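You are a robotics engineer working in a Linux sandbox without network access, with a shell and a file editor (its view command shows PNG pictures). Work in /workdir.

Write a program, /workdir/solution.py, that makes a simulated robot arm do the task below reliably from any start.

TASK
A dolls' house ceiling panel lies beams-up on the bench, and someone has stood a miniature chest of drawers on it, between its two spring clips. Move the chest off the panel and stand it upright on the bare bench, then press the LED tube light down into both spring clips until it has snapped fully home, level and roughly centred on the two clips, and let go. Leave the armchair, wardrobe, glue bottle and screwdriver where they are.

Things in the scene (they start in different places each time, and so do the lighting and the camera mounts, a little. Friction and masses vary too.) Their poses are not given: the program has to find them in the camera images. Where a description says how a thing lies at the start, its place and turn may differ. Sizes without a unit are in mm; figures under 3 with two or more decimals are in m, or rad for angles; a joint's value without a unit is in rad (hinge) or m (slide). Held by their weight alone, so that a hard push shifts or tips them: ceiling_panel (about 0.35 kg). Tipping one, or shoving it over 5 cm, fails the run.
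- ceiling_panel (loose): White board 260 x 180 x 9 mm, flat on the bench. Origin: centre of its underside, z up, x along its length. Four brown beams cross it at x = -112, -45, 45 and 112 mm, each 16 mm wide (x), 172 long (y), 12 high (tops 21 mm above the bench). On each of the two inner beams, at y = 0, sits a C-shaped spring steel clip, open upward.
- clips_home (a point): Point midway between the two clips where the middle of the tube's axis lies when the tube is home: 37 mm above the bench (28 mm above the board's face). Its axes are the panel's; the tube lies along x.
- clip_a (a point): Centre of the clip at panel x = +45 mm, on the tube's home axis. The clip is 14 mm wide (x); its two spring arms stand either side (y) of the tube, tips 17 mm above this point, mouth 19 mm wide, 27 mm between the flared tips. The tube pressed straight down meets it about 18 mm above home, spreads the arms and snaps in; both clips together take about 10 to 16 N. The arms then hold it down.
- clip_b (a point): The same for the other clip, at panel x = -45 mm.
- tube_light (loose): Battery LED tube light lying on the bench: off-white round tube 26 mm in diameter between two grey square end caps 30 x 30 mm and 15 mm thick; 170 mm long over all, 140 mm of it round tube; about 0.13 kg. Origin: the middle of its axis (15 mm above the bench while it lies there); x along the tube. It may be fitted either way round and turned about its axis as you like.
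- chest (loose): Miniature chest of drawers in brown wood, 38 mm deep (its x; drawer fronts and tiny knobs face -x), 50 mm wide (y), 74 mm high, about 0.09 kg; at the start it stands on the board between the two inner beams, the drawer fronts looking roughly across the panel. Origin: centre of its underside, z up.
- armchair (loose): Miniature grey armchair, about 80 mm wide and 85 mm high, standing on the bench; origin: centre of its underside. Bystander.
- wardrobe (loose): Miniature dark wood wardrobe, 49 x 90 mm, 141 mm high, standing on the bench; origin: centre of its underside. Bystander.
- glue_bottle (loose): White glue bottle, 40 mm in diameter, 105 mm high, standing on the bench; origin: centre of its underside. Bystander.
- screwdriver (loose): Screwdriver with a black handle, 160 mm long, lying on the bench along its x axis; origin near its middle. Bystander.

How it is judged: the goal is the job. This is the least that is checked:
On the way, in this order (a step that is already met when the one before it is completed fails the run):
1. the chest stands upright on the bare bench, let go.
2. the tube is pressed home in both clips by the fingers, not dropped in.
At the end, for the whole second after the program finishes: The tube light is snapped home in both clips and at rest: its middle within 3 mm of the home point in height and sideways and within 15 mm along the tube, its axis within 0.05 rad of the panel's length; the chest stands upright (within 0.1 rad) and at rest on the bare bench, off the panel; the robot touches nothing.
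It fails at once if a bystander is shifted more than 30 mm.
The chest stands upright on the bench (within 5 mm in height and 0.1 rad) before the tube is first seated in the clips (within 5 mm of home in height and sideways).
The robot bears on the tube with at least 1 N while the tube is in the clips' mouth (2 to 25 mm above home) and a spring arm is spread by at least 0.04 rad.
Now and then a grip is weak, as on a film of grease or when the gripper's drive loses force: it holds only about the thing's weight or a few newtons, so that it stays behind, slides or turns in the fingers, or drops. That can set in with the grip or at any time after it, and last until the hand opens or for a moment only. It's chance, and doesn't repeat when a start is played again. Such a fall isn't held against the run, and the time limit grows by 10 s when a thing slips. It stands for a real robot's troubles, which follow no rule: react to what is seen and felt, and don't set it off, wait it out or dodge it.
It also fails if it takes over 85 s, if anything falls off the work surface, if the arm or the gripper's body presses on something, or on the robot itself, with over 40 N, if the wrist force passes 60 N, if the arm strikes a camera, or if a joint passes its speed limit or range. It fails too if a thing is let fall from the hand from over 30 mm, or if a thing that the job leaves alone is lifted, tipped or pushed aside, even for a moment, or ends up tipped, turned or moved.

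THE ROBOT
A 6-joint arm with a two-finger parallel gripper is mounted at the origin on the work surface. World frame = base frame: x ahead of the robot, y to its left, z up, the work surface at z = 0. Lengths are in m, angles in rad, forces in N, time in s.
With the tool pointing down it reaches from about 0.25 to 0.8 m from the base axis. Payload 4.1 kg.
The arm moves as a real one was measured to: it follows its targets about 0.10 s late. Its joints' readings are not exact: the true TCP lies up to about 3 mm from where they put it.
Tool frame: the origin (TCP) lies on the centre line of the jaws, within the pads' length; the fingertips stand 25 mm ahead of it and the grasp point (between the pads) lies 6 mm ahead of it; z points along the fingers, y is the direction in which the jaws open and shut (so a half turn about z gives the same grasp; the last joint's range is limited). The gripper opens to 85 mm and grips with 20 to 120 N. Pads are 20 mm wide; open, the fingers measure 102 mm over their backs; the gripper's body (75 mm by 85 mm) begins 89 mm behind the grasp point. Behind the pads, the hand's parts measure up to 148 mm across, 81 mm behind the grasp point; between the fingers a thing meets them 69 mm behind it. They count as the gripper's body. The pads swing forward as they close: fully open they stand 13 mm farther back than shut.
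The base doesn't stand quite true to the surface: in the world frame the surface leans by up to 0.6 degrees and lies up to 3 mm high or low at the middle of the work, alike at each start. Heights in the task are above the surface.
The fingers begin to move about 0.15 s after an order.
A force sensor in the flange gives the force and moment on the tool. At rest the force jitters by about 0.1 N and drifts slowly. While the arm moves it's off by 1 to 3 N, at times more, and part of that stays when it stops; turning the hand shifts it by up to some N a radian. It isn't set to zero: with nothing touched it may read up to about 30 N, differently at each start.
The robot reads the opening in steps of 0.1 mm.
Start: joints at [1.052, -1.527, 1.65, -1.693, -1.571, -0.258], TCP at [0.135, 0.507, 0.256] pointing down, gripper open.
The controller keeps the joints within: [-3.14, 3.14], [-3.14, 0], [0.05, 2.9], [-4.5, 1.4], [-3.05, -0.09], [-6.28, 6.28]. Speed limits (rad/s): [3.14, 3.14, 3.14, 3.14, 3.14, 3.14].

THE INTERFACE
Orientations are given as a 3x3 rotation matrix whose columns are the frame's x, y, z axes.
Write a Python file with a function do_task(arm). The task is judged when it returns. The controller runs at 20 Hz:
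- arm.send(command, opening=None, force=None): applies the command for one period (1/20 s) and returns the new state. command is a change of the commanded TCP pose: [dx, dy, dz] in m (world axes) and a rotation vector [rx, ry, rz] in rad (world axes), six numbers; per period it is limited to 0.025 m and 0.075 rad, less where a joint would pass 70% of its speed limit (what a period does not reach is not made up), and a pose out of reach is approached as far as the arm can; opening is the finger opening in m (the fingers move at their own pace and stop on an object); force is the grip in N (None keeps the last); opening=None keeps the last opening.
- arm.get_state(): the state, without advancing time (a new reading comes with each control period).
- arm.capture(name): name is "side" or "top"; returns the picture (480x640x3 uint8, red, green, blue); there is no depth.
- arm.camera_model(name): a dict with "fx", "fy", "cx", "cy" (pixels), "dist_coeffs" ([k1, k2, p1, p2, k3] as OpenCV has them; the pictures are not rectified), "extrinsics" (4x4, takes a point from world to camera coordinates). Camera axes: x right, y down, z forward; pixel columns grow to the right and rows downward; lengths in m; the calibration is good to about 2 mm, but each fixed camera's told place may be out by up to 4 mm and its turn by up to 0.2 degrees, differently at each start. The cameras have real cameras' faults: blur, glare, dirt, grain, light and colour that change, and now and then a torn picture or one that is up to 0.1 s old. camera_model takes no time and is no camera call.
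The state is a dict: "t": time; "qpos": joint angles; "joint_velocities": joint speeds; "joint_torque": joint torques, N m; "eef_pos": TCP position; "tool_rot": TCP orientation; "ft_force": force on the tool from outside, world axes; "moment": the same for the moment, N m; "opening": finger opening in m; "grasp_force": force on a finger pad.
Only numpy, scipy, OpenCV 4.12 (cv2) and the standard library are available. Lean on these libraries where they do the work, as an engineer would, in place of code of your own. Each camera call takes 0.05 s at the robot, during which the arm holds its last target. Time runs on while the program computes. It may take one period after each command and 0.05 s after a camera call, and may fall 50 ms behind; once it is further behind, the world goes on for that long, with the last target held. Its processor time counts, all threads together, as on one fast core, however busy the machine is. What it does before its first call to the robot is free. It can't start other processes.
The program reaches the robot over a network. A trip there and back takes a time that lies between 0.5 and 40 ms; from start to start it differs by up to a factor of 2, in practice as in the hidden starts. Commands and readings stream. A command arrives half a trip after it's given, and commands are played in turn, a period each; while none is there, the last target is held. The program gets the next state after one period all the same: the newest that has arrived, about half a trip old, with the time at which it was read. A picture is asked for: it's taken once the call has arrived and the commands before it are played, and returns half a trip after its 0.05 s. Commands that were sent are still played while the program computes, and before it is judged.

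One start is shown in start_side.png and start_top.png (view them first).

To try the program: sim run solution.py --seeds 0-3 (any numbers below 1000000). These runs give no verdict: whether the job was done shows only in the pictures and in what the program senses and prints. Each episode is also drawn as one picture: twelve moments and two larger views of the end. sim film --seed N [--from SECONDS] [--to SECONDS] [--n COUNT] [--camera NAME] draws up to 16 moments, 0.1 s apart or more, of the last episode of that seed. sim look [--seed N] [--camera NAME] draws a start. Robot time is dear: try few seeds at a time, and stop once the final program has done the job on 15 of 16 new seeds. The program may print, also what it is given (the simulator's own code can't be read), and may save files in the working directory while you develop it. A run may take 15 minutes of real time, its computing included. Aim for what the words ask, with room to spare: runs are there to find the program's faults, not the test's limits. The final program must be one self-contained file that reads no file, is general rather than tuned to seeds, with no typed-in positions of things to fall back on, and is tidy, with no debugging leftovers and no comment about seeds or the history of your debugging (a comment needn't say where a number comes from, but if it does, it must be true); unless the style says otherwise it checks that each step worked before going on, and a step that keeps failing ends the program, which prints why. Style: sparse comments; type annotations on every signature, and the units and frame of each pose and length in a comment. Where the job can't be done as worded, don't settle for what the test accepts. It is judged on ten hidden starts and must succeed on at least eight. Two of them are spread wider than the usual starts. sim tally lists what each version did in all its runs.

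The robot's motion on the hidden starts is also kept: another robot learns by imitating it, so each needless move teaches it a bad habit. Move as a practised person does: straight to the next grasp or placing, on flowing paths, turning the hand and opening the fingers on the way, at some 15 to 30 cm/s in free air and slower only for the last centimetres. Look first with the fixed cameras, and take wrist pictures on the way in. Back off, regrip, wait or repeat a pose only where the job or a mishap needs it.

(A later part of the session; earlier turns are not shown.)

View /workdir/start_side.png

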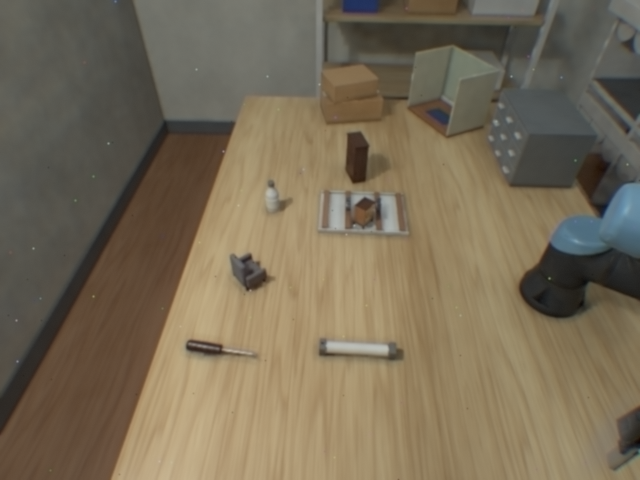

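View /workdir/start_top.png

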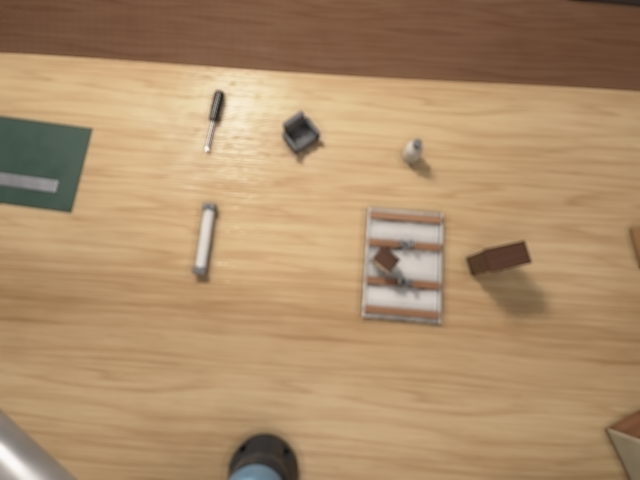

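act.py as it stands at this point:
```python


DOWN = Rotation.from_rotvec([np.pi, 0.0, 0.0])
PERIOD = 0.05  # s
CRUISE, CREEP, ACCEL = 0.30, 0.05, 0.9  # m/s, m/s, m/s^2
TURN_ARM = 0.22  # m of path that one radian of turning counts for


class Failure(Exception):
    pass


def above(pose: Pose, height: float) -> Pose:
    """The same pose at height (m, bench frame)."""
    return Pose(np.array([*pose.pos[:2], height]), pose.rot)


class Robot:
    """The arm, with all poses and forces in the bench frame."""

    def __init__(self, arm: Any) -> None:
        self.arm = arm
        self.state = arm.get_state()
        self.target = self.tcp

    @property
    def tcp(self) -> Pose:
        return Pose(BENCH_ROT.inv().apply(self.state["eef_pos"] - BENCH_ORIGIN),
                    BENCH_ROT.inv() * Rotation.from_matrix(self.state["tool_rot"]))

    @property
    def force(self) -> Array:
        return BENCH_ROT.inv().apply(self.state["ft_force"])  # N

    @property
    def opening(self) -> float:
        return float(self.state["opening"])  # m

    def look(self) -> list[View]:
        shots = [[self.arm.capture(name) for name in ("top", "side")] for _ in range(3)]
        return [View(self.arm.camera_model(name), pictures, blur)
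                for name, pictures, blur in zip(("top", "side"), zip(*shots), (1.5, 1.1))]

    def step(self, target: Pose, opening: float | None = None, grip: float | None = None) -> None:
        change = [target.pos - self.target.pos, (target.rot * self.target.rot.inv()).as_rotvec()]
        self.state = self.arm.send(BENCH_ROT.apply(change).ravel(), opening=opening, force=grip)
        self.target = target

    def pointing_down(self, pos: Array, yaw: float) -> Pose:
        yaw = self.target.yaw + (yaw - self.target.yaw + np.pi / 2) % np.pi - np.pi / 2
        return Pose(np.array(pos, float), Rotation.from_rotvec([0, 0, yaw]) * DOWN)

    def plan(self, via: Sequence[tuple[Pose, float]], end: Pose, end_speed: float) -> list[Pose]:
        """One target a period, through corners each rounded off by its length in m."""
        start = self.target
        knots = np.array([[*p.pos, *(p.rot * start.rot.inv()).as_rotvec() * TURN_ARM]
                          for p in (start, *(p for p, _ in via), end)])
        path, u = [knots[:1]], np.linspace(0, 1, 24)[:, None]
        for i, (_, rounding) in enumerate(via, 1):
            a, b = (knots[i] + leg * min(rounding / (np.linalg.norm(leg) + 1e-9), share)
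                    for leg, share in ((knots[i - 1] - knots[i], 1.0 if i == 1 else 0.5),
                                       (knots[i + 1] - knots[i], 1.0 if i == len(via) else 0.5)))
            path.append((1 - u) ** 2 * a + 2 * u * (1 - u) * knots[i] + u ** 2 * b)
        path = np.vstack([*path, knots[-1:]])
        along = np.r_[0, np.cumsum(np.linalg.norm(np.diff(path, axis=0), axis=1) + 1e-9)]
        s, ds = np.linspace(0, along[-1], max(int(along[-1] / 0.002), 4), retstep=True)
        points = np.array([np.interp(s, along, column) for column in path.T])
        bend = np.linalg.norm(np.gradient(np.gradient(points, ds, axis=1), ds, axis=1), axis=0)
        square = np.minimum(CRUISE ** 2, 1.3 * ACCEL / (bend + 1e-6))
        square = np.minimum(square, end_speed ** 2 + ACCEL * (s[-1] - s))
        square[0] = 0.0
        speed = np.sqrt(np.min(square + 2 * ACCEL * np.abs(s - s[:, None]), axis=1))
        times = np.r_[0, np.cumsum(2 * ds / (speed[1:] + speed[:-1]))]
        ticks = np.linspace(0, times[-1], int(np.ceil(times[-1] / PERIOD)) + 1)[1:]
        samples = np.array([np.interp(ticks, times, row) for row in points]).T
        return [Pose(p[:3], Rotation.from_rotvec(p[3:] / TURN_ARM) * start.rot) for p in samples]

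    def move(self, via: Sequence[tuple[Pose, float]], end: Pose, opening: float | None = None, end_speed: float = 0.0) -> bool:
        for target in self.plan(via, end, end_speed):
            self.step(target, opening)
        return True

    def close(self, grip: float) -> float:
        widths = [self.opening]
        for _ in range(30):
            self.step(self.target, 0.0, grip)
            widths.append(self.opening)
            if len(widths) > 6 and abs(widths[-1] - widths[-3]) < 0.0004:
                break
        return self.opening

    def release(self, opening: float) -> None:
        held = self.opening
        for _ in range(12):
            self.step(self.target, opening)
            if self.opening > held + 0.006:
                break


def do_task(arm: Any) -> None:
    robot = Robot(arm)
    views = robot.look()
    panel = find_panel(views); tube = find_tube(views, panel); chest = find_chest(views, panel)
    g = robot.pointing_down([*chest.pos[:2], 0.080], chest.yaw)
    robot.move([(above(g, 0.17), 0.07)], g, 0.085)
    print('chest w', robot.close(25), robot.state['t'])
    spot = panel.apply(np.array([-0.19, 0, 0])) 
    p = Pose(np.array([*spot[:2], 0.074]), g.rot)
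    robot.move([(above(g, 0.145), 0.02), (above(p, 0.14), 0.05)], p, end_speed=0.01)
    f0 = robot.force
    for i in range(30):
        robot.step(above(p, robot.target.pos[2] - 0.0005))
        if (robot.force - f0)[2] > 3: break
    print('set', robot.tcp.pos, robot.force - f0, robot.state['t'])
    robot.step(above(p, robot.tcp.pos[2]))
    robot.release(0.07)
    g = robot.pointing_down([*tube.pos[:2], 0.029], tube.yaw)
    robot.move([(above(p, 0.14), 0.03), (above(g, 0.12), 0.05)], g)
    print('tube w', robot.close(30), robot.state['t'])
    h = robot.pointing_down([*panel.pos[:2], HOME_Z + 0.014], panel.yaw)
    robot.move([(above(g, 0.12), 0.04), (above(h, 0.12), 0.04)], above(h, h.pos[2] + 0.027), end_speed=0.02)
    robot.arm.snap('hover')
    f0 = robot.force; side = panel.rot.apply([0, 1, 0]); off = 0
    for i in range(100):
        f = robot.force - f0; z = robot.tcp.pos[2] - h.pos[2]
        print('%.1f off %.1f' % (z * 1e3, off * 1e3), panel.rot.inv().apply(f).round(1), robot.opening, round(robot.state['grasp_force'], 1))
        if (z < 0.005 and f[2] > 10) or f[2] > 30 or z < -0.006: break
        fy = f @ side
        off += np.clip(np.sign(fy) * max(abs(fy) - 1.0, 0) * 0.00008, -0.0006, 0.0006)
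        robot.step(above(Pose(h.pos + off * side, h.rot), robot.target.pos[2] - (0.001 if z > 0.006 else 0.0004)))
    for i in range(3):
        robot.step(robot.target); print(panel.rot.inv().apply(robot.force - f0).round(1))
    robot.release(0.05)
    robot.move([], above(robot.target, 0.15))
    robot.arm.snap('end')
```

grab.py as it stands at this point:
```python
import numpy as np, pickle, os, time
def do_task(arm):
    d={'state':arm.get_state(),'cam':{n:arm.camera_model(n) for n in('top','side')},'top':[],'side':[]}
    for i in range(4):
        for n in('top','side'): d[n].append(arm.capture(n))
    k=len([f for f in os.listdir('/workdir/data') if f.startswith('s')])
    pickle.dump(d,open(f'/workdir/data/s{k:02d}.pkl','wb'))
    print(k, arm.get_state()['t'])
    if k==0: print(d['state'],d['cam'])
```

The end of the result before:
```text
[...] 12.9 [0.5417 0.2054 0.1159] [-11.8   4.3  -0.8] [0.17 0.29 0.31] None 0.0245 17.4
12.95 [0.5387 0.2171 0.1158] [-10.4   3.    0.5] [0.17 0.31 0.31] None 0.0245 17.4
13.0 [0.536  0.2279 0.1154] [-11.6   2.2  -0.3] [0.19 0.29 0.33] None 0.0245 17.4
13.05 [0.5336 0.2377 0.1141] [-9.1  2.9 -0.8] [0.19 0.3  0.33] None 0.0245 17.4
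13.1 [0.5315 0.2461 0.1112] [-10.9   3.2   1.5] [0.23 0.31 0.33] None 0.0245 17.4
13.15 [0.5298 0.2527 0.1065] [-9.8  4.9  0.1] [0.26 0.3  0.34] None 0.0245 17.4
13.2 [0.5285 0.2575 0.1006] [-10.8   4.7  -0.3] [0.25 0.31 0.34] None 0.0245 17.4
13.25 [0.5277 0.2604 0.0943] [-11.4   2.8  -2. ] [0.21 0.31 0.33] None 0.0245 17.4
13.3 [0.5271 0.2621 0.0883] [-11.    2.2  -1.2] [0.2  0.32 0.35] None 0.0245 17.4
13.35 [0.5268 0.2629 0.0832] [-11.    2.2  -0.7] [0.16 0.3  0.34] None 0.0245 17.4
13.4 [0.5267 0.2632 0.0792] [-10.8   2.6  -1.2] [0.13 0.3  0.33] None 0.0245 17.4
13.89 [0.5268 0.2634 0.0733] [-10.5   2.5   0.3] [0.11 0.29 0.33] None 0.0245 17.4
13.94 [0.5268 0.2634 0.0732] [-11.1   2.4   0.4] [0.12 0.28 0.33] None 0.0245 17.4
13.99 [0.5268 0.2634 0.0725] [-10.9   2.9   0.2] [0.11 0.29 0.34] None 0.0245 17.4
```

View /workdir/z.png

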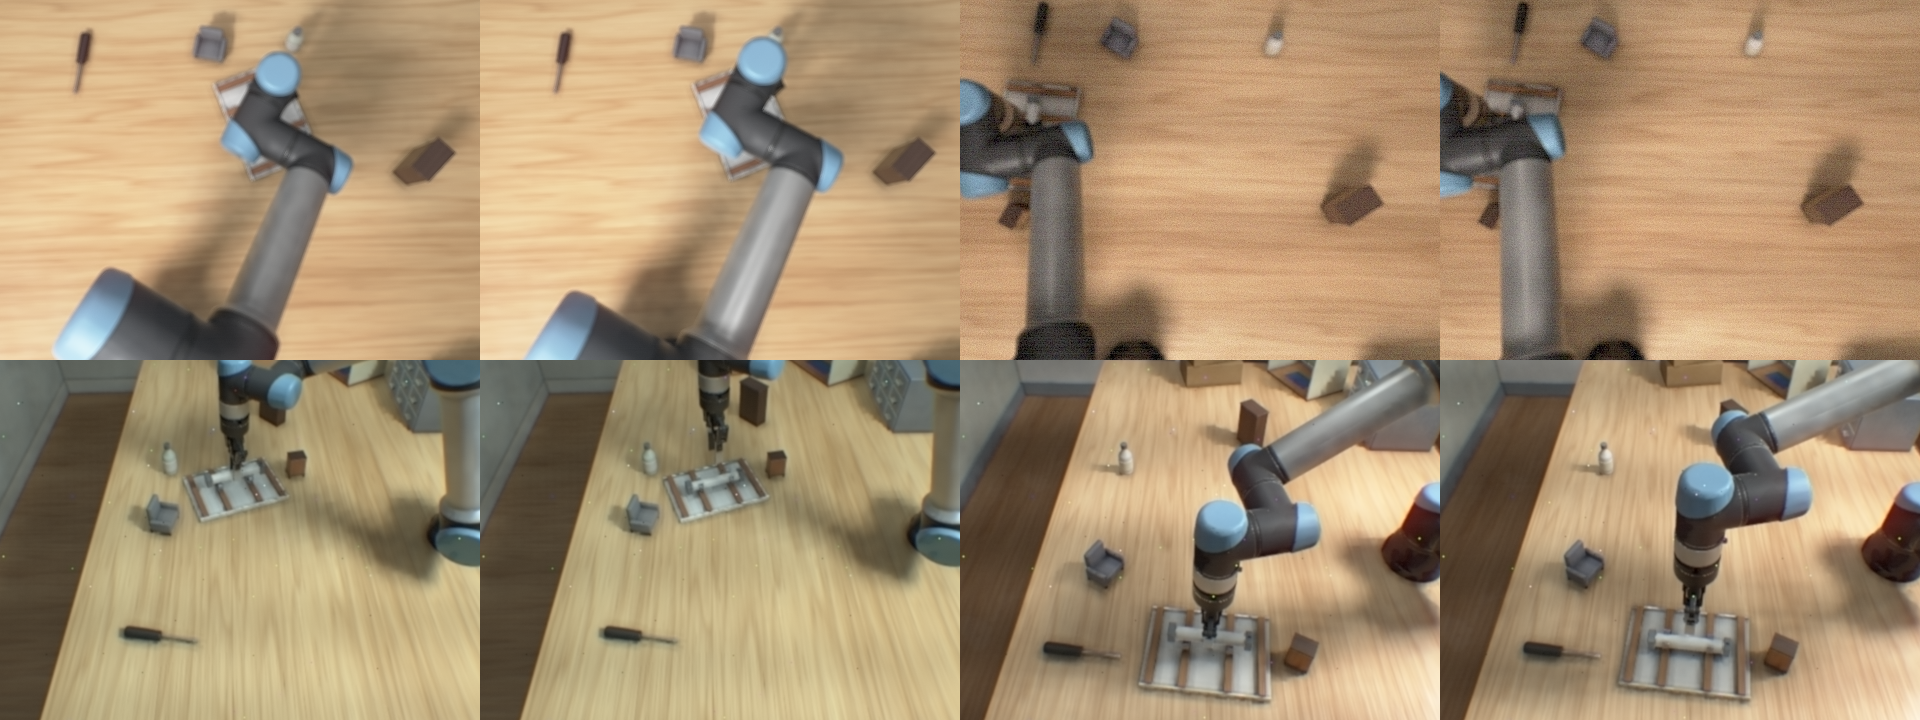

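```bash
cd /workdir; python3 - <<'E'
s=open('act.py').read()
s=s[:s.index("def do_task")]+'''
def do_task(arm):
    robot = Robot(arm)
    views = robot.look()
    panel = find_panel(views); chest = find_chest(views, panel)
    g = robot.pointing_down([*chest.pos[:2], 0.084], chest.yaw)
    robot.move([(above(g, 0.17), 0.07)], g, 0.085)
    print('chest w', robot.close(20), robot.state['grasp_force'])
    f0=robot.force; tr=[]
    for i in range(14):
        robot.step(above(g, robot.target.pos[2] - 0.0004)); tr.append(round(float((robot.force-f0)[2]),1))
        if tr[-1]>45: break
    print(tr)
    robot.step(above(g,robot.tcp.pos[2]))
    robot.release(0.08)
    p=Pose(np.array([0.33,0.15,0.03]),g.rot)
    robot.move([(above(g, 0.15), 0.02),(above(p,0.15),0.02)], above(p,0.1)); robot.move([],p,0.0)
    for i in range(10): robot.step(p)
    f0=robot.force; tr=[]
    for i in range(40):
        robot.step(above(p, robot.target.pos[2] - 0.0004))
        if (robot.force-f0)[2]>4: break
    print('touch',robot.tcp.pos[2]-0.025, robot.force-f0)
    robot.step(above(p,robot.tcp.pos[2]+0.002))
    for i in range(4): print((robot.force-f0).round(1)); robot.step(robot.target)
'''
open('p2.py','w').write(open('vis.py').read().replace("    print(","    (")+s)
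E
sim run p2.py --seeds 2-4
```

```text
seed 2: ran (10.75 s, 0.87 s of it while the program computed)
  peaks (forces smoothed over 0.04 s; joint_speed as a share of its limit): {'wrist_N': 49.67, 'joint_speed': 0.25}
  printed:
    chest w 0.04872 22.83415049314499
    [-0.1, 4.1, 8.4, 12.9, 16.8, 21.1, 25.6, 26.8, 33.0, 37.3, 38.9, 40.4, 45.8]
    touch -0.000145586676070307 [-1.3705094  -0.56896548  7.04100407]
    [-10.9  -2.2  27.1]
    [ 0.3 -0.8 -1.1]
    [ 0.3 -0.3 -0.4]
    [-0.2 -0.3 -0.1]
seed 3: ran (11.97 s, 0.81 s of it while the program computed)
  peaks (forces smoothed over 0.04 s; joint_speed as a share of its limit): {'wrist_N': 50.47, 'joint_speed': 0.24}
  printed:
    chest w 0.04872 22.764097452163696
    [0.1, 4.4, 9.8, 14.5, 18.4, 23.0, 26.0, 33.6, 37.0, 42.2, 41.2, 48.9]
    touch -0.0001447725907535169 [-2.23929921  0.06912937  8.35888727]
    [-13.5  -1.4  31.1]
    [-0.7  0.2  0.6]
    [0.1 0.4 0.5]
    [0.2 0.4 0.2]
seed 4: ran (11.37 s, 0.99 s of it while the program computed)
  peaks (forces smoothed over 0.04 s; joint_speed as a share of its limit): {'wrist_N': 44.28, 'joint_speed': 0.38}
  printed:
    chest w 0.04908 21.80320143699646
    [0.0, 3.9, 9.2, 13.3, 19.3, 23.1, 28.9, 32.0, 37.8, 40.3, 41.7, 40.9, 38.7, 38.4]
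    touch -0.00014273047710014128 [-1.25137125 -0.41733104  7.98738075]
    [-12.   -0.7  29.7]
    [-0.5 -0.2 -0.5]
    [ 0.1 -0.4  0.1]
    [0.3 0.  0.1]
seed 2 drawn, picture: /workdir/pics/film_18_2.png
seed 3 drawn, picture: /workdir/pics/film_18_3.png
seed 4 drawn, picture: /workdir/pics/film_18_4.png
3 run
```

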